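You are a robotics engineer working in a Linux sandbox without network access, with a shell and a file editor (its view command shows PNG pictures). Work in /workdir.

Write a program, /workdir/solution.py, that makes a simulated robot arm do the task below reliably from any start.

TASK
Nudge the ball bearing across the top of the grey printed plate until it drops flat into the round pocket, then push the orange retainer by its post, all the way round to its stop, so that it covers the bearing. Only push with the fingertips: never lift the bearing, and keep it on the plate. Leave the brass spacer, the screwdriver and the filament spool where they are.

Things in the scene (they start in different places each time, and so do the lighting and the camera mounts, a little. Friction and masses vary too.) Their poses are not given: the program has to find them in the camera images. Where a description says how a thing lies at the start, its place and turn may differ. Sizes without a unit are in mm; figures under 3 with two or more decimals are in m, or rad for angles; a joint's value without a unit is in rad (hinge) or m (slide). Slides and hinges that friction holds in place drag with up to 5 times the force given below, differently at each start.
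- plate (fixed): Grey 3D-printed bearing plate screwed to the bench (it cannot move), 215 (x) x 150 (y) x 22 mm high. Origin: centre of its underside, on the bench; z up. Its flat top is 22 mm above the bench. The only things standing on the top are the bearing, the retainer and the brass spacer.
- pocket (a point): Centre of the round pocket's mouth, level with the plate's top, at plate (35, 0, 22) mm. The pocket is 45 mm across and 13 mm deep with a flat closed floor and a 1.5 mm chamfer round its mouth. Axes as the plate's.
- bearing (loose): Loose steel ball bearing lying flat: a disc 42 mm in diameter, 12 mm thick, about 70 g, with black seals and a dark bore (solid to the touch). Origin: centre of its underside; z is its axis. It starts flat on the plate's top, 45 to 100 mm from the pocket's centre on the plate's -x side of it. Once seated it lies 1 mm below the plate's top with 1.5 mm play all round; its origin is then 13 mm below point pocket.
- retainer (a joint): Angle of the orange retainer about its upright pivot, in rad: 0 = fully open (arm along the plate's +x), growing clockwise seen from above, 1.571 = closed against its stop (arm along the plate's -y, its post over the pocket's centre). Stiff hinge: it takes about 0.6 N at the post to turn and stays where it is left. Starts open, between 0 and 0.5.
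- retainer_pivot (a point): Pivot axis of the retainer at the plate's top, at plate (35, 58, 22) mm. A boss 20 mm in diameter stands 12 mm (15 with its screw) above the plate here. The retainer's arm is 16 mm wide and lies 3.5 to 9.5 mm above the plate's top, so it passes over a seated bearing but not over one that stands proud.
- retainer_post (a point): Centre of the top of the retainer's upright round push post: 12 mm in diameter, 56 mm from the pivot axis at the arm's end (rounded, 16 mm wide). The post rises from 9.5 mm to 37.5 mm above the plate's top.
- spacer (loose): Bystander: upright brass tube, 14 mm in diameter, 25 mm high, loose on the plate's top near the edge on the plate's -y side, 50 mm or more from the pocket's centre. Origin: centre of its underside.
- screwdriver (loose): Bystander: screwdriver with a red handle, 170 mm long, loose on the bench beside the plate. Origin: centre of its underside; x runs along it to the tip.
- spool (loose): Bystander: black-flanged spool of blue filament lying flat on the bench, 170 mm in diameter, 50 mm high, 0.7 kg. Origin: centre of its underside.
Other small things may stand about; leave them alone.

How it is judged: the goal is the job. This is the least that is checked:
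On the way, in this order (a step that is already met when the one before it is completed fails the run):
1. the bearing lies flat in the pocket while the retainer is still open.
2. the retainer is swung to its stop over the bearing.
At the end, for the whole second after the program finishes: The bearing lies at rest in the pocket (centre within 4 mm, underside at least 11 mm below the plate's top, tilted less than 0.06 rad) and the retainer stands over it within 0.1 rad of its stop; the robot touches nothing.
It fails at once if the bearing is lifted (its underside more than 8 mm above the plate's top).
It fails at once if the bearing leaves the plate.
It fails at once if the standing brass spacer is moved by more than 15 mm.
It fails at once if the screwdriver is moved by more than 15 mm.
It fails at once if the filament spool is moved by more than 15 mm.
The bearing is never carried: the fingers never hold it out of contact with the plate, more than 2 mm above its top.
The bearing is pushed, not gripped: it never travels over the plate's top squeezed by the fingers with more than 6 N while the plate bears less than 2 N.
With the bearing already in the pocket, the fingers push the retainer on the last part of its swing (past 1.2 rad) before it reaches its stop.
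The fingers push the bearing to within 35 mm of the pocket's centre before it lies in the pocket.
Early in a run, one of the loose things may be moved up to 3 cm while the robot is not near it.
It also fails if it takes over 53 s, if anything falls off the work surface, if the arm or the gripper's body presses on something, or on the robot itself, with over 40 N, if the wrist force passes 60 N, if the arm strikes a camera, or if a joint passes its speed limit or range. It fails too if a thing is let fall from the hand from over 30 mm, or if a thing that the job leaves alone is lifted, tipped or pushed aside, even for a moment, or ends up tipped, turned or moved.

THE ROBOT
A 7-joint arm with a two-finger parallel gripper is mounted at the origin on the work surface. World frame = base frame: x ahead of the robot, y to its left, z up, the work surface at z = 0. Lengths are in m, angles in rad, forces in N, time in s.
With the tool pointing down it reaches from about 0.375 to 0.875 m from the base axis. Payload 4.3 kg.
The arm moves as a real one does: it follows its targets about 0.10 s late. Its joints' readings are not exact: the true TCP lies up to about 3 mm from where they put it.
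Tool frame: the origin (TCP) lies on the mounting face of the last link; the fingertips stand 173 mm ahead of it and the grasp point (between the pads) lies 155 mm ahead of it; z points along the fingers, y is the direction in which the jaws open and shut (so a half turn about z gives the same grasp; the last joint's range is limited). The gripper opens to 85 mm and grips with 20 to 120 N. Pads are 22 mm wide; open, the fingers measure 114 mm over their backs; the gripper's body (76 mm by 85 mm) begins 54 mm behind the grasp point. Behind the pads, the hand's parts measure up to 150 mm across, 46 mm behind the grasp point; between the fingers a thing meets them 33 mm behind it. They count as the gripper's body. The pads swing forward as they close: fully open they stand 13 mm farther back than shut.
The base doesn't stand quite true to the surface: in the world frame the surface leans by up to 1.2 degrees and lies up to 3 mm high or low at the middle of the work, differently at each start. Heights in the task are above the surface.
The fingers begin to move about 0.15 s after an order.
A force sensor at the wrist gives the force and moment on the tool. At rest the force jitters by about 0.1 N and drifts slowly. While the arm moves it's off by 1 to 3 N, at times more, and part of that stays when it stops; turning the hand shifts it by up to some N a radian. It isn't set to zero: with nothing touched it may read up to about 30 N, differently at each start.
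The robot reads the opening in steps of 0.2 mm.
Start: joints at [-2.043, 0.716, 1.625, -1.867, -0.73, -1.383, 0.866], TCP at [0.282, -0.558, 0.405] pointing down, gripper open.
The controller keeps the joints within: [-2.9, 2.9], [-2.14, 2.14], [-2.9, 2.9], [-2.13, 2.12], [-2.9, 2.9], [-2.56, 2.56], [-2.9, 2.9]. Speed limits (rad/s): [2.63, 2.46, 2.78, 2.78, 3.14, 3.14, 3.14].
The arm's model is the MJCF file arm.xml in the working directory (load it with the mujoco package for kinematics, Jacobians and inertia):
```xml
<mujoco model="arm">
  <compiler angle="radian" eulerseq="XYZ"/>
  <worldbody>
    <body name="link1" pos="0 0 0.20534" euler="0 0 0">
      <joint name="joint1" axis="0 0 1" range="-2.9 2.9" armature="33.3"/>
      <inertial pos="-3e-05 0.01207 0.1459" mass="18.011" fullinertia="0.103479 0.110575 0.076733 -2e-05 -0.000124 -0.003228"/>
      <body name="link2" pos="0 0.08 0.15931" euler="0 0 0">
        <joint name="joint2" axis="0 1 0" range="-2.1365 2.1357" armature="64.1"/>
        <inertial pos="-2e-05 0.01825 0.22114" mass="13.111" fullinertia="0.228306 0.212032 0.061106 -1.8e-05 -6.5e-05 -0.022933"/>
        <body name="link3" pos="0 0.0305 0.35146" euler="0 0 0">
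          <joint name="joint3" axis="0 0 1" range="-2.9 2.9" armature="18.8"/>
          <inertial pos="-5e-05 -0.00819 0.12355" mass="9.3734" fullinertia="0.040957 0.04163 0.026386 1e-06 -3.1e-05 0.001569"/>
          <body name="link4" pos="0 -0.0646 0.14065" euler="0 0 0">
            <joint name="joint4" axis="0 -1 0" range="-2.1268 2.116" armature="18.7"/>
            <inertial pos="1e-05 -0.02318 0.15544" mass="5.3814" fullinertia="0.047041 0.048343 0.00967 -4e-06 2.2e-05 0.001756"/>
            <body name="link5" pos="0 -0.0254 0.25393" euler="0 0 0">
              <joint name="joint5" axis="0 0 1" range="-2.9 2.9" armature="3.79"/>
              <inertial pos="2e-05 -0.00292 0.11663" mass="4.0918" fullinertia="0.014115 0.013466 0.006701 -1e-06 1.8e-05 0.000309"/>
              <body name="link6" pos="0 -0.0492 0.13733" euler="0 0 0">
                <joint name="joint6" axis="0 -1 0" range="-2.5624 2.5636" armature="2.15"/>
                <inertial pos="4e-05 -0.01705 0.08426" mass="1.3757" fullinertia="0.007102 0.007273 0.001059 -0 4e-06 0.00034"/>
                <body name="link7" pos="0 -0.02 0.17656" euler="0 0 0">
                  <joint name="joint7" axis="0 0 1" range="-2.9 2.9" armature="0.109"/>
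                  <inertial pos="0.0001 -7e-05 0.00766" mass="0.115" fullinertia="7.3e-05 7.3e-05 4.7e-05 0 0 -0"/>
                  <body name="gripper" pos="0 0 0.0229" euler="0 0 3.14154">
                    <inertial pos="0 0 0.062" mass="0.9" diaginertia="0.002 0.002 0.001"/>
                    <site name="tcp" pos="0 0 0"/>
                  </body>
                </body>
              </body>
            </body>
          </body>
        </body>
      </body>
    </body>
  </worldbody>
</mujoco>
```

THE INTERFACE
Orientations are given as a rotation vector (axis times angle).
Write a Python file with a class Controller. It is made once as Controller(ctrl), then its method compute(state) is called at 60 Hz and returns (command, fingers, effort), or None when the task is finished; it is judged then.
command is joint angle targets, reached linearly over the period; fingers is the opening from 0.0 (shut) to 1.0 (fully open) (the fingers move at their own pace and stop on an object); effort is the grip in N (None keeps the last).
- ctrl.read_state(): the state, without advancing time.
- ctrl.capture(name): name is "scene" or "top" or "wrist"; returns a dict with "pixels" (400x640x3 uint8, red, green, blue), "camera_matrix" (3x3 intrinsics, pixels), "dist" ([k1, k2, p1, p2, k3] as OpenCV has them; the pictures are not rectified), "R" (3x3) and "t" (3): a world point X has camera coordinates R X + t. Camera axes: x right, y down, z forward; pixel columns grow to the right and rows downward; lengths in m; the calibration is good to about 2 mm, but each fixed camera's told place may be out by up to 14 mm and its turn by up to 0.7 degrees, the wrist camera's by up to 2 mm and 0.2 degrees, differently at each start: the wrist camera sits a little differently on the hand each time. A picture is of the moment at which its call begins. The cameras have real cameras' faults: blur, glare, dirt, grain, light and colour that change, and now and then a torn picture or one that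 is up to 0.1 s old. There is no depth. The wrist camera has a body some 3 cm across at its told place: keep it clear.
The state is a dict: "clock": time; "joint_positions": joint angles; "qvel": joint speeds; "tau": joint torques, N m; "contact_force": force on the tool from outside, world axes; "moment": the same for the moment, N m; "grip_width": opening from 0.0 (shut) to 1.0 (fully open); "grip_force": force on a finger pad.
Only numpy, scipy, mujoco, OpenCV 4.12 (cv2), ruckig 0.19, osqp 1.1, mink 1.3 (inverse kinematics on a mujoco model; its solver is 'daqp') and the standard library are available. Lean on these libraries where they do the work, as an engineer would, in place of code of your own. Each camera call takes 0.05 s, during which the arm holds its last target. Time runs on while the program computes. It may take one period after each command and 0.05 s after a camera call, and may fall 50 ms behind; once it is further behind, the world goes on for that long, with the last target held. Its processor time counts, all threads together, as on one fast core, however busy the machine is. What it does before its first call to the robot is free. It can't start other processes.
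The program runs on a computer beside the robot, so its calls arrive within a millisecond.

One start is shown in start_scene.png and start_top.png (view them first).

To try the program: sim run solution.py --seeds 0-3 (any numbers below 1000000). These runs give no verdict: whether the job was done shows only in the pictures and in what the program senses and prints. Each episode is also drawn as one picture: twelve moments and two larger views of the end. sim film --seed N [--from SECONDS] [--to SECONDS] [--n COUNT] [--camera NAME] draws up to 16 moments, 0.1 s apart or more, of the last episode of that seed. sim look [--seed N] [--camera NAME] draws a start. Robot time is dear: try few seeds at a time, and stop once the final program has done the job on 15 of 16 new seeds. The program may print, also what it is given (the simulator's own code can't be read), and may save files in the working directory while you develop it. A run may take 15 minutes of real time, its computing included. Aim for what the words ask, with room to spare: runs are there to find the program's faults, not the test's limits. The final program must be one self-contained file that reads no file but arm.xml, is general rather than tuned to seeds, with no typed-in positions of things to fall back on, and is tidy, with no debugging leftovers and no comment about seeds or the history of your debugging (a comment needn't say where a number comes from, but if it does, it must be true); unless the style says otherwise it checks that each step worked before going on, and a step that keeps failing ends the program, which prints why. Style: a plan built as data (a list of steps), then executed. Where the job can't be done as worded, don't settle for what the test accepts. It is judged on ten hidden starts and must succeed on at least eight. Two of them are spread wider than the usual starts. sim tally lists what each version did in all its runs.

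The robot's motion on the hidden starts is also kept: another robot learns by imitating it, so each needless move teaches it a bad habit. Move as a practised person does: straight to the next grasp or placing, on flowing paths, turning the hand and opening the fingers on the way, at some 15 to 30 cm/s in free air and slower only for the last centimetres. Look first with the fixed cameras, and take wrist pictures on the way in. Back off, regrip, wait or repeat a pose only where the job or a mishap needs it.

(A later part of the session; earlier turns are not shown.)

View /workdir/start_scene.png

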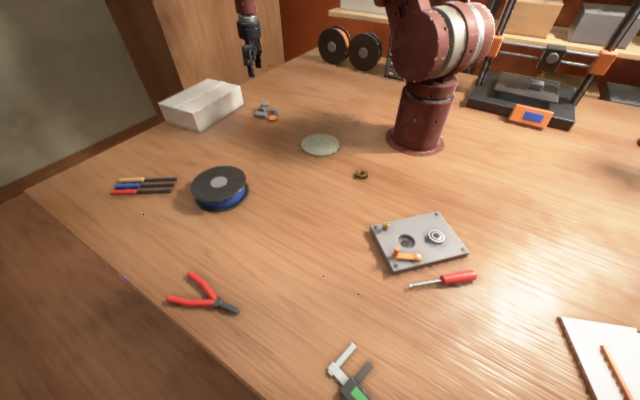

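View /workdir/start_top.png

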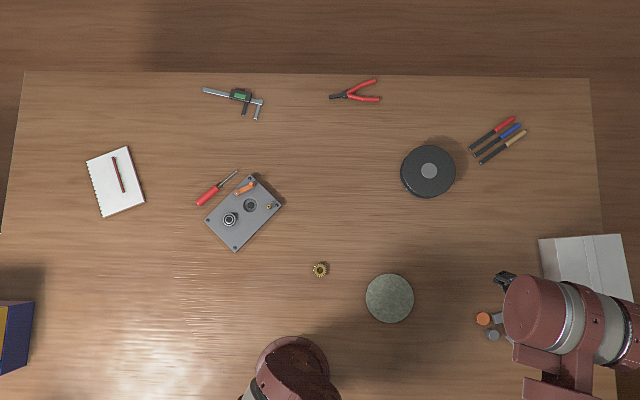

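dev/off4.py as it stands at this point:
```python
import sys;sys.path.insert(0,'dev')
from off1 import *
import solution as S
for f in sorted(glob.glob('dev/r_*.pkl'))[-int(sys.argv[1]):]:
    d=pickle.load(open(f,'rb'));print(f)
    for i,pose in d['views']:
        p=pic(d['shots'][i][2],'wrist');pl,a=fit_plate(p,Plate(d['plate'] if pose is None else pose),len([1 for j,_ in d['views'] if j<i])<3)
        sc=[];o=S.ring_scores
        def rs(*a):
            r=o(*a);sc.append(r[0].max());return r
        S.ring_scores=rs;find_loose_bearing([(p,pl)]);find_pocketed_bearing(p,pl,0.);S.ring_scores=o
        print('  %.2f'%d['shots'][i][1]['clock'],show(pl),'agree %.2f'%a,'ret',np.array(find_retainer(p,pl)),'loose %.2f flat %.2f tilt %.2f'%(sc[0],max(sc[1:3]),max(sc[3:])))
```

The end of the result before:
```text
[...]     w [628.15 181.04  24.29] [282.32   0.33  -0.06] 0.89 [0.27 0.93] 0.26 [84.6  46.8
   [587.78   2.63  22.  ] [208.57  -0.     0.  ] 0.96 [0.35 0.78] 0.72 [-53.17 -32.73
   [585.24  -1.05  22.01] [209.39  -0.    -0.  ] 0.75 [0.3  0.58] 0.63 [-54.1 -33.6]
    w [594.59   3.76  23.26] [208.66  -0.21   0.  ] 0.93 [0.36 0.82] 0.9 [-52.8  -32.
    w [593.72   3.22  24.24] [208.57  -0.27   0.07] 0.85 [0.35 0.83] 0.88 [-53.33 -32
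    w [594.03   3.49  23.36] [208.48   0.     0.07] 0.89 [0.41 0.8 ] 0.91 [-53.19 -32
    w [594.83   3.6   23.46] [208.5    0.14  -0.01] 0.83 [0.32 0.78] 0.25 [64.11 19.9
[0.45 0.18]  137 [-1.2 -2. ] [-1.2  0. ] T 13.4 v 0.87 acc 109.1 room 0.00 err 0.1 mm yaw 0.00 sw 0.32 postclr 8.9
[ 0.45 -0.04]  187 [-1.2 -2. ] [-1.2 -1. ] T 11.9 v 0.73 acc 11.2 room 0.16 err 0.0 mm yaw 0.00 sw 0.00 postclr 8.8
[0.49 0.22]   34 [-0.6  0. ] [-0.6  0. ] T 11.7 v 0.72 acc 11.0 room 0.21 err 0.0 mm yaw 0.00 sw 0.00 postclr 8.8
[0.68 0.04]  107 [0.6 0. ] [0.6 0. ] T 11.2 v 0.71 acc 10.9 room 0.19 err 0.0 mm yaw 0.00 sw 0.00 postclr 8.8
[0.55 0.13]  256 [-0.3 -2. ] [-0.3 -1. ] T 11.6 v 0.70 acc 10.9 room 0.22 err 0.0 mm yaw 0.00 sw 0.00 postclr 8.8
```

```bash
cd /workdir; cat solution.py dev/tail.py > dev/rec.py; sim run dev/rec.py --seeds 2-5 | cut -c1-200; python3 dev/plot.py 4; python3 dev/off4.py 4
```

View /workdir/dev/pl.png

```text
seed 2: ran (12.87 s, 0.07 s of it while the program computed)
  peaks (forces smoothed over 0.04 s; joint_speed as a share of its limit): {'wrist_N': 18.83, 'joint_speed': 0.74}
  printed:
    0.00 (None, None, False, False, '[None, None]')
    0.02 ((-48.6, -7.0), 0.18, False, False, '[(-0.3, -2), (-0.3, -1)]')
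      look 3.33 [509.61  43.88  23.42] [212.46   0.25  -0.03] tip [-47.29  -3.71 173.48]
    3.33 ((-48.8, -6.0), 0.15, False, False, '[(-0.3, -2), (-0.3, -1)]')
      look 3.77 [509.63  43.84  23.  ] [212.48   0.23  -0.19] tip [-48.58  -4.34 120.92]
    3.77 ((-49.1, -6.0), 0.15, False, False, '[(-0.3, -2), (-0.3, -1)]')
      look 4.13 [509.96  43.94  22.84] [212.56   0.09  -0.13] tip [-67.01  -5.64  60.88]
    4.13 ((-48.9, -6.0), 0.15, False, False, '[(-0.3, -2), (-0.3, -1)]')
      look 6.90 [510.49  43.42  22.01] [212.24   0.14  -0.  ] tip [ 9.96 -2.05  6.43]
    6.90 ((-48.9, -6.0), 0.15, True, False, '[(-0.3, -2), (-0.3, -1)]')
    10.38 ((-48.9, -6.0), 0.15, True, True, '[(-0.3, -2), (-0.3, -1)]')
      look 11.52 [513.2   44.36  23.31] [212.34   0.1   -0.03] tip [ 59.43   4.72 111.67]
    Done: the bearing is in the pocket and the retainer is shut.
    11.52 ((-48.9, -6.0), 1.56, True, True, '[(-0.3, -2), (-0.3, -1)]')
seed 3: ran (13.02 s, 0.09 s of it while the program computed)
  peaks (forces smoothed over 0.04 s; joint_speed as a share of its limit): {'wrist_N': 18.19, 'joint_speed': 0.72}
  printed:
    0.00 (None, None, False, False, '[None, None]')
    0.02 ((-63.9, 33.6), -0.01, False, False, '[(-0.3, 0), (-0.3, 0)]')
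      look 2.96 [633.68 -55.98  21.98] [28.89 -0.03 -0.02] tip [-36.19  15.8  173.83]
    2.96 ((-63.0, 32.0), 0.0, False, False, '[(-0.3, 0), (-0.3, 0)]')
      look 3.41 [634.36 -56.27  21.86] [28.99 -0.15  0.05] tip [-44.96  19.84 120.22]
    3.41 ((-62.9, 32.0), 0.0, False, False, '[(-0.3, 0), (-0.3, 0)]')
      look 3.81 [634.7  -56.83  21.29] [28.52  0.09  0.09] tip [-78.38  34.59  61.35]
    3.81 ((-63.2, 31.3), 0.0, False, False, '[(-0.3, 0), (-0.3, 0)]')
      look 6.89 [634.63 -56.41  24.78] [28.65 -0.2  -0.02] tip [10.61  7.97  6.02]
    6.89 ((-63.2, 31.3), -0.01, True, False, '[(-0.3, 0), (-0.3, 0)]')
    10.54 ((-63.2, 31.3), -0.01, True, True, '[(-0.3, 0), (-0.3, 0)]')
      look 11.68 [635.98 -57.67  24.23] [29.08 -0.45  0.04] tip [ 60.35   2.91 110.09]
    Done: the bearing is in the pocket and the retainer is shut.
    11.68 ((-63.2, 31.3), 1.56, True, True, '[(-0.3, 0), (-0.3, 0)]')
seed 4: ran (13.05 s, 0.05 s of it while the program computed)
  peaks (forces smoothed over 0.04 s; joint_speed as a share of its limit): {'wrist_N': 16.95, 'joint_speed': 0.63}
  printed:
    0.00 (None, None, False, False, '[None, None]')
    0.02 ((-53.4, -33.2), 0.35, False, False, '[(-0.3, -2), (-0.3, -1)]')
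      look 3.32 [593.28   3.29  22.86] [208.65  -0.38  -0.04] tip [-30.69 -27.85 173.83]
    3.32 ((-54.0, -32.4), 0.35, False, False, '[(-0.3, -2), (-0.3, -1)]')
      look 3.77 [593.32   3.22  22.52] [208.61  -0.47  -0.13] tip [-33.67 -28.72 119.05]
      look 4.17 [592.75   2.89  22.55] [208.65  -0.27  -0.08] tip [-67.97 -39.02  58.69]
    4.17 ((-54.6, -32.4), 0.35, False, False, '[(-0.3, -2), (-0.3, -1)]')
      look 7.13 [594.27   2.77  23.24] [208.53  -0.05  -0.05] tip [11.19 -8.59  6.43]
    7.13 ((-54.6, -32.4), 0.29, True, False, '[(-0.3, -2), (-0.3, -1)]')
    10.57 ((-54.6, -32.4), 0.29, True, True, '[(-0.3, -2), (-0.3, -1)]')
      look 11.70 [596.06   3.44  25.25] [208.7   -0.04  -0.  ] tip [ 57.16   2.93 111.4 ]
    Done: the bearing is in the pocket and the retainer is shut.
    11.70 ((-54.6, -32.4), 1.57, True, True, '[(-0.3, -2), (-0.3, -1)]')
seed 5: ran (13.74 s, 0.06 s of it while the program computed)
  peaks (forces smoothed over 0.04 s; joint_speed as a share of its limit): {'wrist_N': 14.47, 'joint_speed': 0.72}
  printed:
    0.00 (None, None, False, False, '[None, None]')
    0.02 ((-58.4, -3.6), 0.23, False, False, '[(0.6, -2), (0.6, -1)]')
      look 4.03 [628.34 179.12  25.69] [282.33   0.31   0.01] tip [-42.29   3.   170.81]
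    4.03 ((-58.8, -2.8), 0.29, False, False, '[(0.6, -2), (0.6, -1)]')
      look 4.47 [628.36 178.63  25.66] [282.29   0.32   0.03] tip [-43.38   1.04 115.97]
    4.47 ((-58.8, -2.5), 0.29, False, False, '[(0.6, -2), (0.6, -1)]')
      look 4.84 [628.37 178.22  26.39] [282.27   0.24   0.06] tip [-76.68  -0.96  61.14]
    4.84 ((-58.8, -2.4), 0.29, False, False, '[(0.6, -2), (0.6, -1)]')
      look 7.79 [628.85 179.51  25.16] [282.36   0.19   0.17] tip [ 9.8  -0.69  6.22]
    7.79 ((-58.8, -2.4), 0.26, True, False, '[(0.6, -2), (0.6, -1)]')
    11.26 ((-58.8, -2.4), 0.26, True, True, '[(0.6, -2), (0.6, -1)]')
      look 12.39 [628.56 181.62  24.91] [282.5    0.13  -0.04] tip [ 60.8    3.78 112.34]
    Done: the bearing is in the pocket and the retainer is shut.
    12.39 ((-58.8, -2.4), 1.53, True, True, '[(0.6, -2), (0.6, -1)]')
seed 2 drawn, picture: /workdir/pics/film_20_2.png
seed 3 drawn, picture: /workdir/pics/film_20_3.png
seed 4 drawn, picture: /workdir/pics/film_20_4.png
seed 5 drawn, picture: /workdir/pics/film_20_5.png
4 run
ik err 3.370212886544266e-06 [0. 0.] room [0.83 1.09 1.25 0.22 2.14 1.15 0.43]
min z 2.1435077319557174 vmax 0.2918691319292432
ik err 8.696314085510082e-06 [0. 0.] room [0.83 1.22 1.25 0.13 2.14 1.15 0.34]
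min z 4.8793841646492835 vmax 0.30912199178796546
ik err 8.555006897337236e-06 [0. 0.] room [0.83 1.12 1.25 0.22 2.14 1.15 0.44]
min z 2.447074938163103 vmax 0.2956837100690641
ik err 3.991787789203727e-06 [0. 0.] room [0.83 1.24 1.25 0.22 2.14 1.15 0.58]
min z 4.713947412006484 vmax 0.316949624398695
dev/r_1799217834668.pkl
  2.96 [633.63 -55.98  22.04] [28.88 -0.01 -0.02] agree 0.87 ret [0.   0.85] loose 0.77 flat 0.19 tilt 0.23
  3.41 [634.37 -56.28  21.9 ] [28.99 -0.16  0.07] agree 0.89 ret [0.   0.86] loose 0.85 flat 0.18 tilt 0.24
  3.81 [634.73 -56.86  21.16] [28.53  0.08  0.08] agree 0.81 ret [1.3 0. ] loose 0.87 flat 0.00 tilt 0.00
  6.89 [634.63 -56.42  24.8 ] [28.64 -0.21 -0.03] agree 0.65 ret [-0.01  0.77] loose 0.40 flat 0.96 tilt 0.66
  11.68 [635.98 -57.66  24.25] [29.09 -0.44  0.04] agree 0.99 ret [1.56 0.83] loose 0.39 flat 0.45 tilt 0.35
dev/r_1799217835761.pkl
  3.33 [509.6   43.88  23.33] [212.45   0.24  -0.06] agree 0.92 ret [0.15 0.76] loose 0.80 flat 0.18 tilt 0.28
  3.77 [509.6   43.81  22.97] [212.49   0.2   -0.16] agree 0.95 ret [0.18 0.78] loose 0.83 flat 0.22 tilt 0.26
  4.13 [509.96  43.96  22.82] [212.58   0.09  -0.08] agree 0.88 ret [1.06 0.  ] loose 0.84 flat 0.25 tilt 0.22
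  6.90 [510.49  43.42  22.03] [212.24   0.14   0.01] agree 0.61 ret [0.15 0.6 ] loose 0.61 flat 0.88 tilt 0.79
  11.52 [513.2   44.37  23.29] [212.32   0.1   -0.03] agree 0.76 ret [1.56 0.76] loose 0.53 flat 0.52 tilt 0.53
dev/r_1799217837164.pkl
  3.32 [593.26   3.27  22.82] [208.64  -0.37  -0.04] agree 0.90 ret [0.35 0.81] loose 0.90 flat 0.17 tilt 0.26
  3.77 [593.32   3.23  22.54] [208.63  -0.47  -0.14] agree 0.93 ret [0.39 0.81] loose 0.91 flat 0.17 tilt 0.25
  4.17 [592.82   2.93  22.53] [208.62  -0.29  -0.1 ] agree 0.88 ret [-0.15  0.  ] loose 0.90 flat 0.33 tilt 0.21
  7.13 [594.29   2.77  23.24] [208.52  -0.04  -0.05] agree 0.80 ret [0.29 0.82] loose 0.38 flat 0.91 tilt 0.67
  11.70 [596.07   3.41  25.22] [208.68  -0.06  -0.02] agree 0.80 ret [1.57 0.77] loose 0.44 flat 0.48 tilt 0.48
dev/r_1799217837341.pkl
  4.03 [628.34 179.1   25.74] [282.33   0.32  -0.01] agree 0.94 ret [0.29 0.97] loose 0.79 flat 0.25 tilt 0.27
  4.47 [628.36 178.64  25.68] [282.3    0.35   0.05] agree 0.94 ret [0.28 0.95] loose 0.87 flat 0.28 tilt 0.28
  4.84 [628.39 178.22  26.36] [282.28   0.25   0.06] agree 0.85 ret [1.37 0.  ] loose 0.88 flat 0.22 tilt 0.08
  7.79 [628.85 179.5   25.15] [282.36   0.2    0.17] agree 0.75 ret [0.29 0.76] loose 0.60 flat 0.88 tilt 0.76
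  12.39 [628.53 181.61  24.83] [282.5    0.14  -0.03] agree 0.80 ret [1.53 0.92] loose 0.24 flat 0.19 tilt 0.18
```

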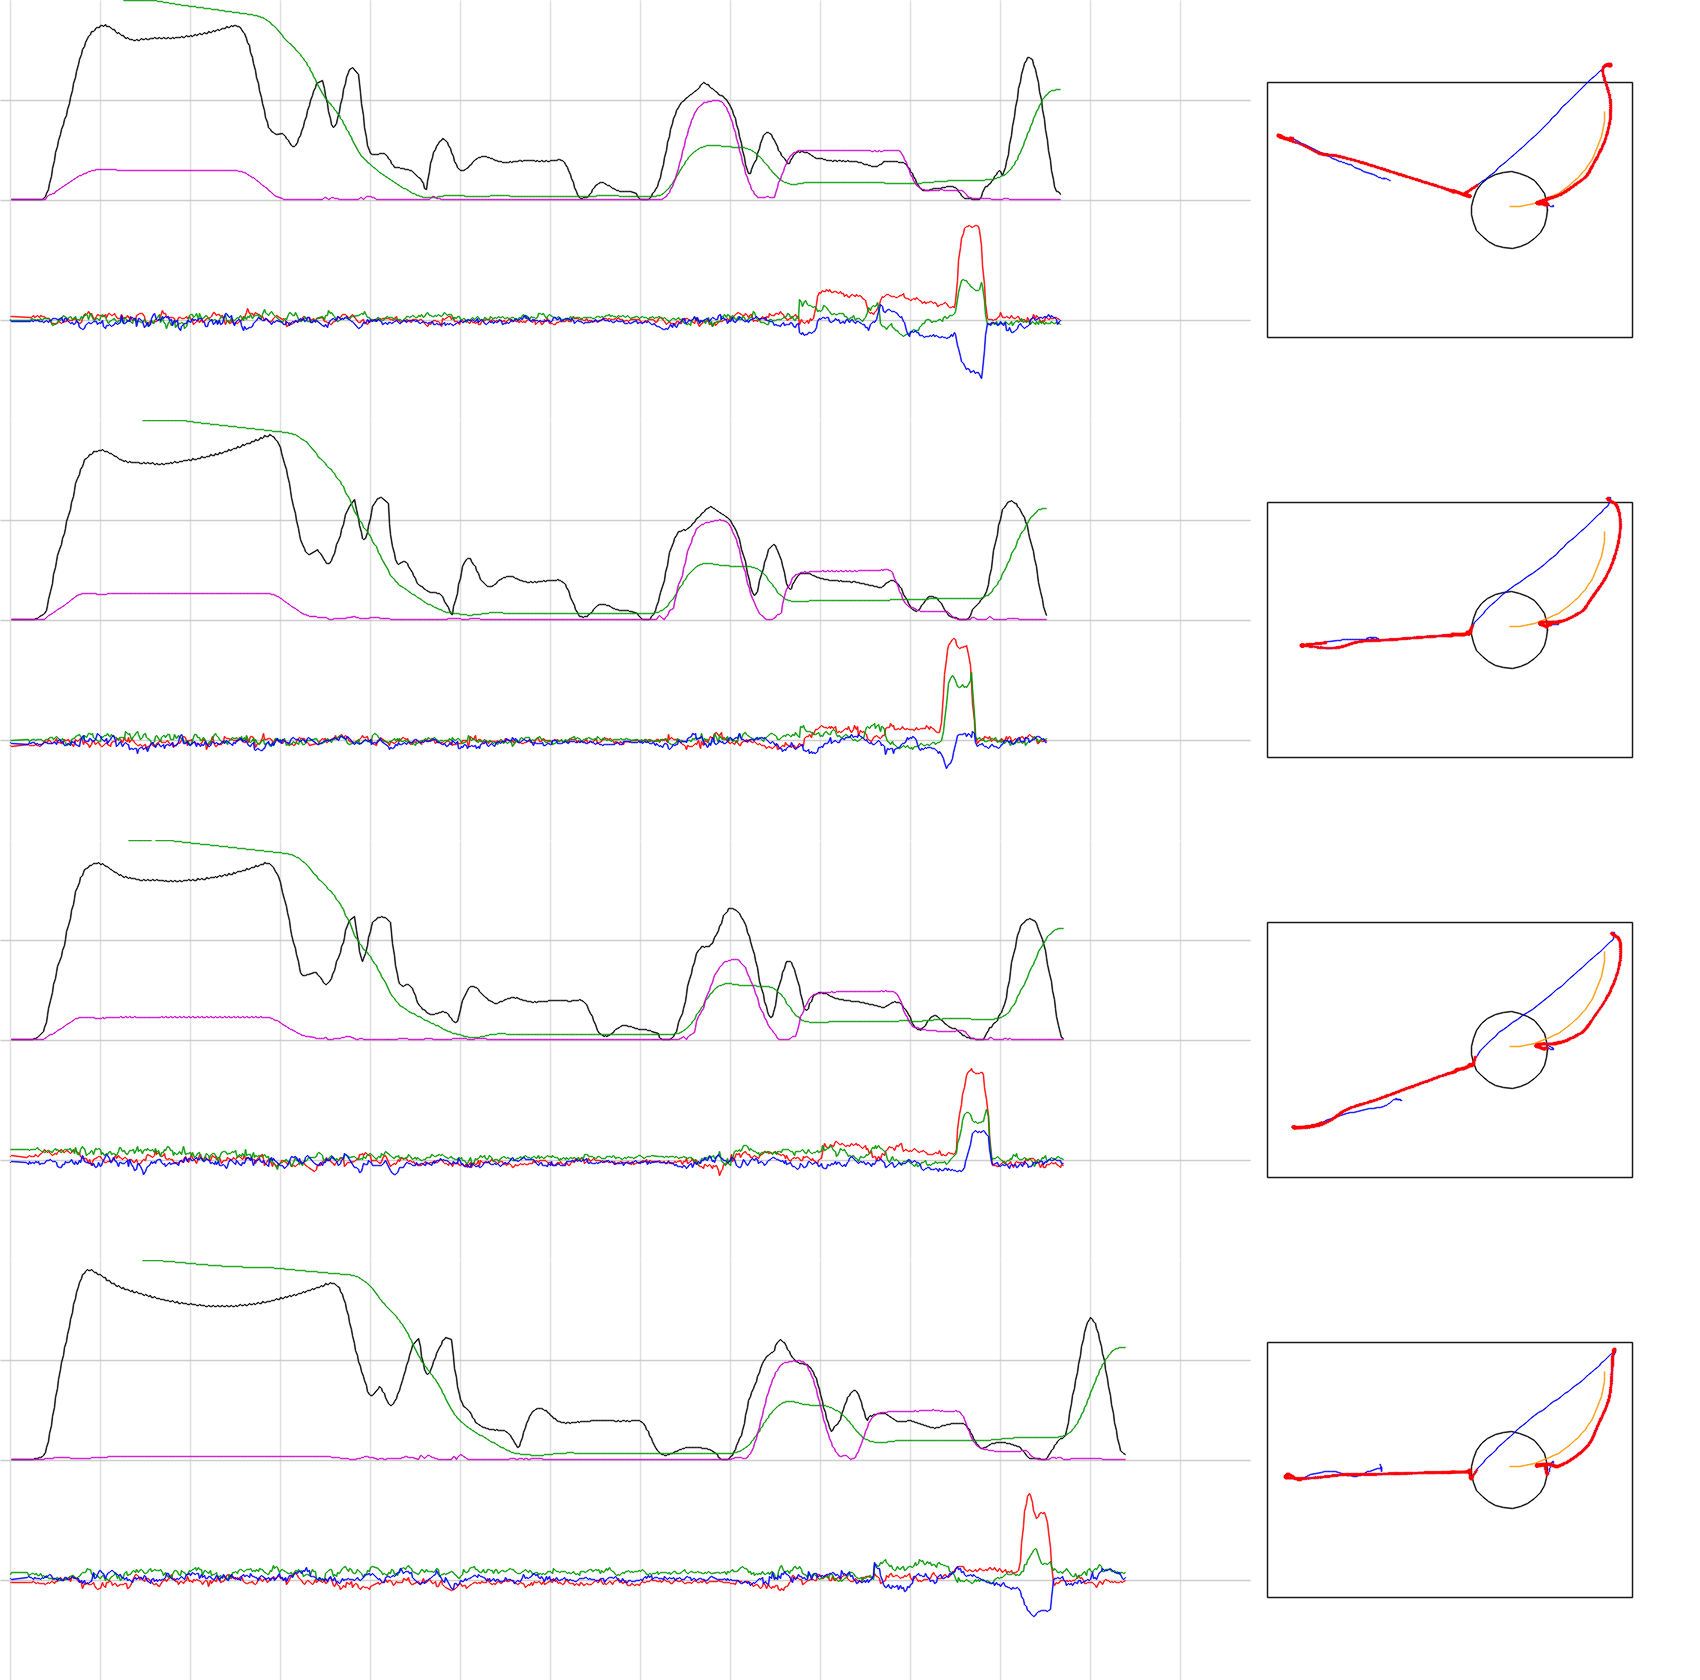

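```bash
cd /workdir; cat > dev/exp1.py <<'E'
_push=Job.push_bearing
def push(s):
    global OVERRUN
    if not hasattr(s,'n'):
        s.n=1
        yield from until(lambda: not s.hand.strokes)
        for _ in range(25): yield
        used=s.plate; keep=list(s.sightings); v=s.look(); s.plate,s.sightings=used,keep
        f=np.mean(list(s.forces)[-8:],0); g=s.hand.goal.copy()
        s.hand.move_by([0,0,-.012,0,0],.008)
        yield from until(lambda: s.force()[2]-f[2]>2.5 or not s.hand.strokes)
        tip=s.kinematics.hand_pose(s.measured_joints)
        print('TOUCH at believed height %.1f mm; by static picture %.1f'%(s.height(tip)*1e3, v[1].to_local(tip[:3])[2]*1e3 if v else np.nan))
        s.hand.halt_at(s.hand.pose); s.hand.move_to(g,.05)
        yield from until(lambda: not s.hand.strokes)
        OVERRUN=[-.004,-.006,-.008,-.011][int(s.plate.pose[0]*1e5)%4]; print('short by',OVERRUN)
    yield from _push(s)
    OVERRUN=.004
PLAN[3]=PLAN[3]._replace(action=push)
_fp=find_pocketed_bearing
def find_pocketed_bearing(*a):
    r=_fp(*a); print('    flat %.2f tipped %.2f loose %.2f'%(*r,find_loose_bearing([a[:2]])[0])); return r
E
cat solution.py dev/tail.py dev/exp1.py > dev/rec1.py; sim run dev/rec1.py --seeds 3,6,7,8,9,10 | cut -c1-150 | grep -v "^    0.0"
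```

```text
seed 3: ran (21.31 s, 0.09 s of it while the program computed)
  peaks (forces smoothed over 0.04 s; joint_speed as a share of its limit): {'wrist_N': 44.42, 'joint_speed': 0.72}
  printed:
      look 2.96 [633.68 -55.98  21.98] [28.89 -0.03 -0.02] tip [-36.19  15.8  173.83]
    2.96 ((-63.0, 32.0), 0.0, False, False, '[(-0.3, 0), (-0.3, 0)]')
      look 3.41 [634.36 -56.27  21.86] [28.99 -0.15  0.05] tip [-44.96  19.84 120.22]
    3.41 ((-62.9, 32.0), 0.0, False, False, '[(-0.3, 0), (-0.3, 0)]')
      look 3.81 [634.7  -56.83  21.29] [28.52  0.09  0.09] tip [-78.38  34.59  61.35]
    3.81 ((-63.2, 31.3), 0.0, False, False, '[(-0.3, 0), (-0.3, 0)]')
      look 4.99 [634.74 -57.7   20.55] [29.19 -0.31 -0.06] tip [-100.4    43.87    5.92]
    TOUCH at believed height -2.1 mm; by static picture -0.2
    short by -0.011
    Step 'push the bearing home' failed: the fingers met an unexpected resistance.
      look 8.04 [633.49 -56.1   21.73] [28.95 -0.08  0.06] tip [-44.86  21.35 174.9 ]
        flat 0.17 tipped 0.23 loose 0.86
    8.04 ((-62.7, 32.2), 0.0, False, False, '[(-0.3, 0), (-0.3, 0)]')
      look 8.49 [634.09 -56.37  21.46] [29.09 -0.02  0.11] tip [-49.44  26.68 120.4 ]
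        flat 0.16 tipped 0.23 loose 0.88
    8.49 ((-62.9, 32.4), 0.0, False, False, '[(-0.3, 0), (-0.3, 0)]')
      look 8.88 [633.79 -57.18  20.83] [28.91 -0.18  0.03] tip [-77.84  39.15  62.72]
        flat 0.00 tipped 0.00 loose 0.86
    8.88 ((-62.4, 31.8), 0.0, False, False, '[(-0.3, 0), (-0.3, 0)]')
      look 11.28 [634.72 -56.47  24.14] [28.82 -0.13 -0.04] tip [-2.06 12.26  5.91]
        flat 0.16 tipped 0.20 loose 0.87
    Step 'push the bearing home' failed: the bearing does not lie flat in the pocket.
    11.28 ((25.0, 4.5), -0.02, False, False, '[(-0.3, 0), (-0.3, 0)]')
      look 12.62 [633.86 -55.5   21.55] [29.   -0.33  0.25] tip [ 27.84   4.44 174.93]
        flat 0.17 tipped 0.23 loose 0.86
    12.62 ((24.2, 5.1), -0.01, False, False, '[(-0.3, 0), (-0.3, 0)]')
      look 13.06 [634.89 -56.61  22.04] [29.08  0.01  0.08] tip [ 22.8    5.52 121.05]
        flat 0.18 tipped 0.18 loose 0.90
    13.06 ((24.0, 6.0), -0.01, False, False, '[(-0.3, 0), (-0.3, 0)]')
      look 13.43 [635.29 -56.    21.95] [29.27 -0.37  0.2 ] tip [ 2.62 14.21 63.65]
        flat 0.18 tipped 0.19 loose 0.92
    13.43 ((24.0, 4.8), -0.01, False, False, '[(-0.3, 0), (-0.3, 0)]')
      look 15.18 [634.72 -56.28  24.62] [28.87 -0.18  0.03] tip [12.14 10.52  6.01]
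        flat 0.94 tipped 0.69 loose 0.25
    15.18 ((24.0, 4.8), -0.01, True, False, '[(-0.3, 0), (-0.3, 0)]')
    18.82 ((24.0, 4.8), -0.01, True, True, '[(-0.3, 0), (-0.3, 0)]')
      look 19.96 [636.1  -57.56  24.02] [29.11 -0.41  0.04] tip [ 59.44   2.31 110.44]
    Done: the bearing is in the pocket and the retainer is shut.
    19.96 ((24.0, 4.8), 1.57, True, True, '[(-0.3, 0), (-0.3, 0)]')
seed 6: ran (17.45 s, 0.13 s of it while the program computed)
  peaks (forces smoothed over 0.04 s; joint_speed as a share of its limit): {'wrist_N': 43.43, 'joint_speed': 0.61}
  printed:
      look 2.92 [588.69 -87.8   26.22] [314.38   0.21   0.05] tip [-12.44   3.51 170.68]
    2.92 ((-36.0, -0.2), 0.32, False, False, '[(0.0, -2), (0.0, -1)]')
      look 3.37 [589.35 -88.79  26.07] [314.41   0.35   0.03] tip [-20.23  -0.96 115.83]
      look 3.73 [589.44 -89.45  25.49] [314.24   0.37   0.11] tip [-50.91  -0.88  61.9 ]
    3.73 ((-36.7, -0.1), 0.32, False, False, '[(0.0, -2), (0.0, -1)]')
      look 4.92 [589.48 -89.6   25.97] [314.73   0.14  -0.04] tip [-75.59  -0.54   5.22]
    TOUCH at believed height -0.9 mm; by static picture -0.5
    short by -0.008
    Step 'push the bearing home' failed: the fingers met an unexpected resistance.
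      look 7.78 [588.67 -87.86  25.47] [314.44   0.29   0.03] tip [-24.55   0.56 173.07]
        flat 0.17 tipped 0.22 loose 0.86
    7.78 ((-36.0, 0.0), 0.32, False, False, '[(0.0, -2), (0.0, -1)]')
      look 8.23 [589.78 -89.4   25.67] [314.41   0.36   0.1 ] tip [-27.33  -1.22 119.89]
        flat 0.19 tipped 0.24 loose 0.92
    8.23 ((-37.2, 0.0), 0.32, False, False, '[(0.0, -2), (0.0, -1)]')
      look 8.60 [589.33 -89.49  25.26] [314.26   0.39   0.18] tip [-54.63  -1.06  63.87]
        flat 0.22 tipped 0.20 loose 0.86
    8.60 ((-36.7, 0.0), 0.32, False, False, '[(0.0, -2), (0.0, -1)]')
      look 10.52 [590.57 -89.79  24.57] [314.07   0.18   0.02] tip [-1.66 -0.26  6.33]
        flat 0.11 tipped 0.17 loose 0.75
    Step 'push the bearing home' failed: the bearing does not lie flat in the pocket.
    10.52 ((25.2, -0.7), 0.31, False, False, '[(0.0, -2), (0.0, -1)]')
      look 11.87 [589.54 -87.97  27.03] [314.27   0.2   -0.02] tip [ 27.5    0.31 172.41]
        flat 0.84 tipped 0.84 loose 0.24
    11.87 ((25.2, -0.7), 0.3, True, False, '[(0.0, -2), (0.0, -1)]')
    14.97 ((25.2, -0.7), 0.3, True, True, '[(0.0, -2), (0.0, -1)]')
      look 16.10 [588.97 -86.99  26.07] [314.53   0.    -0.02] tip [ 61.48   3.9  110.95]
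    Done: the bearing is in the pocket and the retainer is shut.
    16.10 ((25.2, -0.7), 1.55, True, True, '[(0.0, -2), (0.0, -1)]')
seed 7: ran (17.3 s, 0.15 s of it while the program computed)
  peaks (forces smoothed over 0.04 s; joint_speed as a share of its limit): {'wrist_N': 43.64, 'joint_speed': 0.7}
  printed:
      look 3.58 [463.9  123.15  27.15] [260.64   0.36   0.1 ] tip [-13.21  18.91 168.93]
    3.58 ((-19.2, 25.9), 0.11, False, False, '[(-0.3, -2), (-0.3, -1)]')
      look 4.02 [463.8  123.01  26.97] [260.74   0.43   0.01] tip [-14.83  19.93 117.5 ]
    4.02 ((-19.2, 26.2), 0.11, False, False, '[(-0.3, -2), (-0.3, -1)]')
      look 4.38 [463.85 123.19  26.75] [260.51   0.55  -0.  ] tip [-34.03  31.57  59.62]
    4.38 ((-19.2, 26.3), 0.11, False, False, '[(-0.3, -2), (-0.3, -1)]')
      look 5.55 [463.76 123.23  26.48] [260.62   0.55  -0.06] tip [-53.5   42.78   5.8 ]
    TOUCH at believed height 0.3 mm; by static picture 0.7
    short by -0.004
    Step 'push the bearing home' failed: the fingers met an unexpected resistance.
      look 8.25 [464.03 125.01  25.6 ] [260.89  -0.12   0.16] tip [ -8.59  21.07 173.48]
        flat 0.18 tipped 0.26 loose 0.86
    8.25 ((-17.7, 26.4), 0.13, False, False, '[(-0.3, -2), (-0.3, -1)]')
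      look 8.70 [463.84 123.05  26.88] [260.75   0.39   0.05] tip [-12.59  24.7  118.61]
        flat 0.21 tipped 0.32 loose 0.90
    8.70 ((-19.2, 26.2), 0.13, False, False, '[(-0.3, -2), (-0.3, -1)]')
      look 9.07 [463.84 123.27  26.81] [260.48   0.52   0.04] tip [-34.03  32.42  60.33]
        flat 0.25 tipped 0.27 loose 0.93
    9.07 ((-19.2, 26.4), 0.13, False, False, '[(-0.3, -2), (-0.3, -1)]')
      look 11.03 [463.96 123.4   25.13] [260.72   0.18   0.03] tip [ 4.6  15.19  6.28]
        flat 0.90 tipped 0.85 loose 0.27
    11.03 ((-19.2, 26.4), 0.13, True, False, '[(-0.3, -2), (-0.3, -1)]')
    14.82 ((-19.2, 26.4), 0.13, True, True, '[(-0.3, -2), (-0.3, -1)]')
      look 15.95 [464.37 126.45  26.32] [260.75   0.14   0.01] tip [ 59.25   4.06 112.11]
    Done: the bearing is in the pocket and the retainer is shut.
    15.95 ((-19.2, 26.4), 1.56, True, True, '[(-0.3, -2), (-0.3, -1)]')
seed 8: ran (20.84 s, 0.11 s of it while the program computed)
  peaks (forces smoothed over 0.04 s; joint_speed as a share of its limit): {'wrist_N': 39.98, 'joint_speed': 0.41}
  printed:
      look 3.76 [530.98 172.17  23.39] [103.19  -0.08   0.08] tip [-26.18 -38.95 173.57]
    3.76 ((-35.5, -28.2), 0.41, False, False, '[(0.0, 0), (0.0, 1)]')
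      look 4.19 [531.07 172.68  22.92] [103.15  -0.03   0.11] tip [-31.82 -37.07 121.45]
    4.19 ((-36.0, -28.3), 0.41, False, False, '[(0.0, 0), (0.0, 1)]')
      look 4.56 [531.32 173.1   23.02] [103.23  -0.07  -0.03] tip [-55.66 -41.27  63.72]
    4.56 ((-36.0, -28.7), 0.41, False, False, '[(0.0, 0), (0.0, 1)]')
      look 5.71 [531.47 173.98  23.03] [103.16  -0.02   0.03] tip [-71.6  -42.05   5.52]
    TOUCH at believed height -0.9 mm; by static picture -1.0
    short by -0.011
    Step 'push the bearing home' failed: the fingers met an unexpected resistance.
      look 8.61 [530.78 172.08  23.11] [103.13  -0.    -0.01] tip [-21.41 -25.9  174.02]
        flat 0.16 tipped 0.29 loose 0.84
    8.61 ((-35.9, -28.4), 0.41, False, False, '[(0.0, 0), (0.0, 1)]')
      look 9.06 [530.99 172.09  22.14] [103.02  -0.01   0.07] tip [-25.54 -26.33 118.71]
        flat 0.18 tipped 0.29 loose 0.88
    9.06 ((-35.7, -28.8), 0.41, False, False, '[(0.0, 0), (0.0, 1)]')
      look 9.43 [531.24 173.12  23.1 ] [103.27  -0.01  -0.01] tip [-53.45 -36.1   62.51]
        flat 0.31 tipped 0.25 loose 0.90
    9.43 ((-36.3, -28.8), 0.41, False, False, '[(0.0, 0), (0.0, 1)]')
      look 11.43 [530.81 172.16  22.02] [103.16  -0.12   0.04] tip [ -1.75 -14.61   7.3 ]
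        flat 0.20 tipped 0.21 loose 0.80
    Step 'push the bearing home' failed: the bearing does not lie flat in the pocket.
    11.43 ((21.4, -4.3), 0.42, False, False, '[(0.0, 0), (0.0, 1)]')
      look 12.76 [529.9  172.    23.46] [103.22  -0.01  -0.  ] tip [ 23.63  -6.14 173.47]
        flat 0.19 tipped 0.23 loose 0.88
    12.76 ((24.0, -2.6), 0.44, False, False, '[(0.0, 0), (0.0, 1)]')
      look 13.19 [530.07 172.1   23.03] [103.16   0.11   0.1 ] tip [ 22.16  -5.46 120.11]
        flat 0.14 tipped 0.20 loose 0.88
    13.19 ((24.0, -2.8), 0.44, False, False, '[(0.0, 0), (0.0, 1)]')
      look 13.56 [530.61 171.83  22.76] [103.26   0.08   0.07] tip [  1.41 -10.06  61.84]
        flat 0.13 tipped 0.21 loose 0.85
    13.56 ((24.4, -2.9), 0.44, False, False, '[(0.0, 0), (0.0, 1)]')
      look 15.19 [530.51 172.24  21.82] [103.19  -0.09   0.07] tip [10.61 -6.11  6.39]
        flat 0.91 tipped 0.83 loose 0.24
    15.19 ((24.4, -2.9), 0.42, True, False, '[(0.0, 0), (0.0, 1)]')
    18.36 ((24.4, -2.9), 0.42, True, True, '[(0.0, 0), (0.0, 1)]')
      look 19.49 [529.58 171.29  23.23] [103.25   0.1    0.01] tip [ 60.59   1.88 112.05]
    Done: the bearing is in the pocket and the retainer is shut.
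    19.49 ((24.4, -2.9), 1.51, True, True, '[(0.0, 0), (0.0, 1)]')
seed 9: ran (18.14 s, 0.12 s of it while the program computed)
  peaks (forces smoothed over 0.04 s; joint_speed as a share of its limit): {'wrist_N': 59.9, 'joint_speed': 0.74}
  printed:
      look 3.48 [681.25  34.17  19.38] [99.43 -0.12  0.2 ] tip [ -4.08   1.29 177.39]
    3.48 ((-23.2, 16.6), 0.2, False, False, '[(0.6, 0), (0.6, 0)]')
      look 3.92 [681.71  34.28  18.95] [99.66 -0.04  0.16] tip [-12.54   6.47 122.54]
    3.92 ((-23.4, 16.8), 0.2, False, False, '[(0.6, 0), (0.6, 0)]')
      look 4.33 [682.18  34.13  19.32] [99.59 -0.17  0.17] tip [-43.    19.02  61.46]
    4.33 ((-23.2, 16.5), 0.2, False, False, '[(0.6, 0), (0.6, 0)]')
      look 5.49 [681.44  34.4   21.15] [99.64 -0.03  0.1 ] tip [-59.76  27.39   5.21]
    TOUCH at believed height 1.4 mm; by static picture -0.5
    short by -0.008
    Step 'push the bearing home' failed: the fingers met an unexpected resistance.
      look 8.07 [681.28  34.05  18.88] [99.47 -0.22  0.27] tip [-11.28  11.93 173.01]
        flat 0.24 tipped 0.23 loose 0.82
    8.07 ((-23.2, 16.7), 0.17, False, False, '[(0.6, 0), (0.6, 0)]')
      look 8.53 [681.62  34.57  19.06] [99.65 -0.19  0.15] tip [-16.01  14.2  118.09]
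        flat 0.26 tipped 0.26 loose 0.86
    8.53 ((-24.0, 16.6), 0.17, False, False, '[(0.6, 0), (0.6, 0)]')
      look 8.89 [680.21  37.13  23.24] [99.6  -0.09 -0.01] tip [-45.13  19.98  63.42]
        flat 0.28 tipped 0.22 loose 0.91
    8.89 ((-25.6, 14.4), 0.17, False, False, '[(0.6, 0), (0.6, 0)]')
      look 10.71 [682.35  34.21  19.66] [99.65 -0.1   0.23] tip [-0.82  8.39  5.7 ]
        flat 0.14 tipped 0.17 loose 0.49
      look 10.89 [682.33  34.23  19.5 ] [99.54 -0.22  0.26] tip [1.08 8.95 5.5 ]
        flat 0.85 tipped 0.91 loose 0.26
    Step 'push the bearing home' failed: the bearing does not lie flat in the pocket.
    10.89 ((27.2, 1.9), 0.2, False, False, '[(0.6, 0), (0.6, 0)]')
      look 12.24 [680.93  34.19  20.92] [99.43  0.06  0.04] tip [ 28.87  -0.51 174.1 ]
        flat 0.84 tipped 0.84 loose 0.25
    12.24 ((27.2, 1.9), 0.15, True, False, '[(0.6, 0), (0.6, 0)]')
    15.66 ((27.2, 1.9), 0.15, True, True, '[(0.6, 0), (0.6, 0)]')
      look 16.79 [680.71  34.38  20.28] [99.4   0.07  0.14] tip [ 57.54   0.72 111.67]
    Done: the bearing is in the pocket and the retainer is shut.
    16.79 ((27.2, 1.9), 1.57, True, True, '[(0.6, 0), (0.6, 0)]')
seed 10: stopped at 5.70 s: the force at the wrist passed 60 N (5.7 s, 0.1 s of it while the program computed)
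  peaks (forces smoothed over 0.04 s; joint_speed as a share of its limit): {'wrist_N': 60.27, 'joint_speed': 0.32}
  printed:
      look 2.90 [ 600.47 -128.42   22.52] [233.39  -0.04  -0.15] tip [-34.5  -30.47 173.86]
    2.90 ((-43.0, -37.9), 0.15, False, False, '[(0.6, -2), (0.6, -1)]')
      look 3.35 [ 600.53 -128.68   21.97] [233.4   -0.13  -0.22] tip [-33.58 -32.76 118.12]
    3.35 ((-43.1, -38.0), 0.15, False, False, '[(0.6, -2), (0.6, -1)]')
      look 3.72 [ 600.6  -128.72   21.49] [233.28  -0.    -0.15] tip [-59.62 -44.61  62.95]
    3.72 ((-42.9, -38.0), 0.15, False, False, '[(0.6, -2), (0.6, -1)]')
      look 4.88 [ 600.57 -129.31   22.45] [233.19   0.04  -0.09] tip [-76.91 -55.74   5.29]
    TOUCH at believed height 2.4 mm; by static picture 1.9
seed 3 drawn, picture: /workdir/pics/film_26_3.png
seed 6 drawn, picture: /workdir/pics/film_26_6.png
seed 7 drawn, picture: /workdir/pics/film_26_7.png
seed 8 drawn, picture: /workdir/pics/film_26_8.png
seed 9 drawn, picture: /workdir/pics/film_26_9.png
seed 10 drawn, picture: /workdir/pics/film_26_10.png
6 run
```

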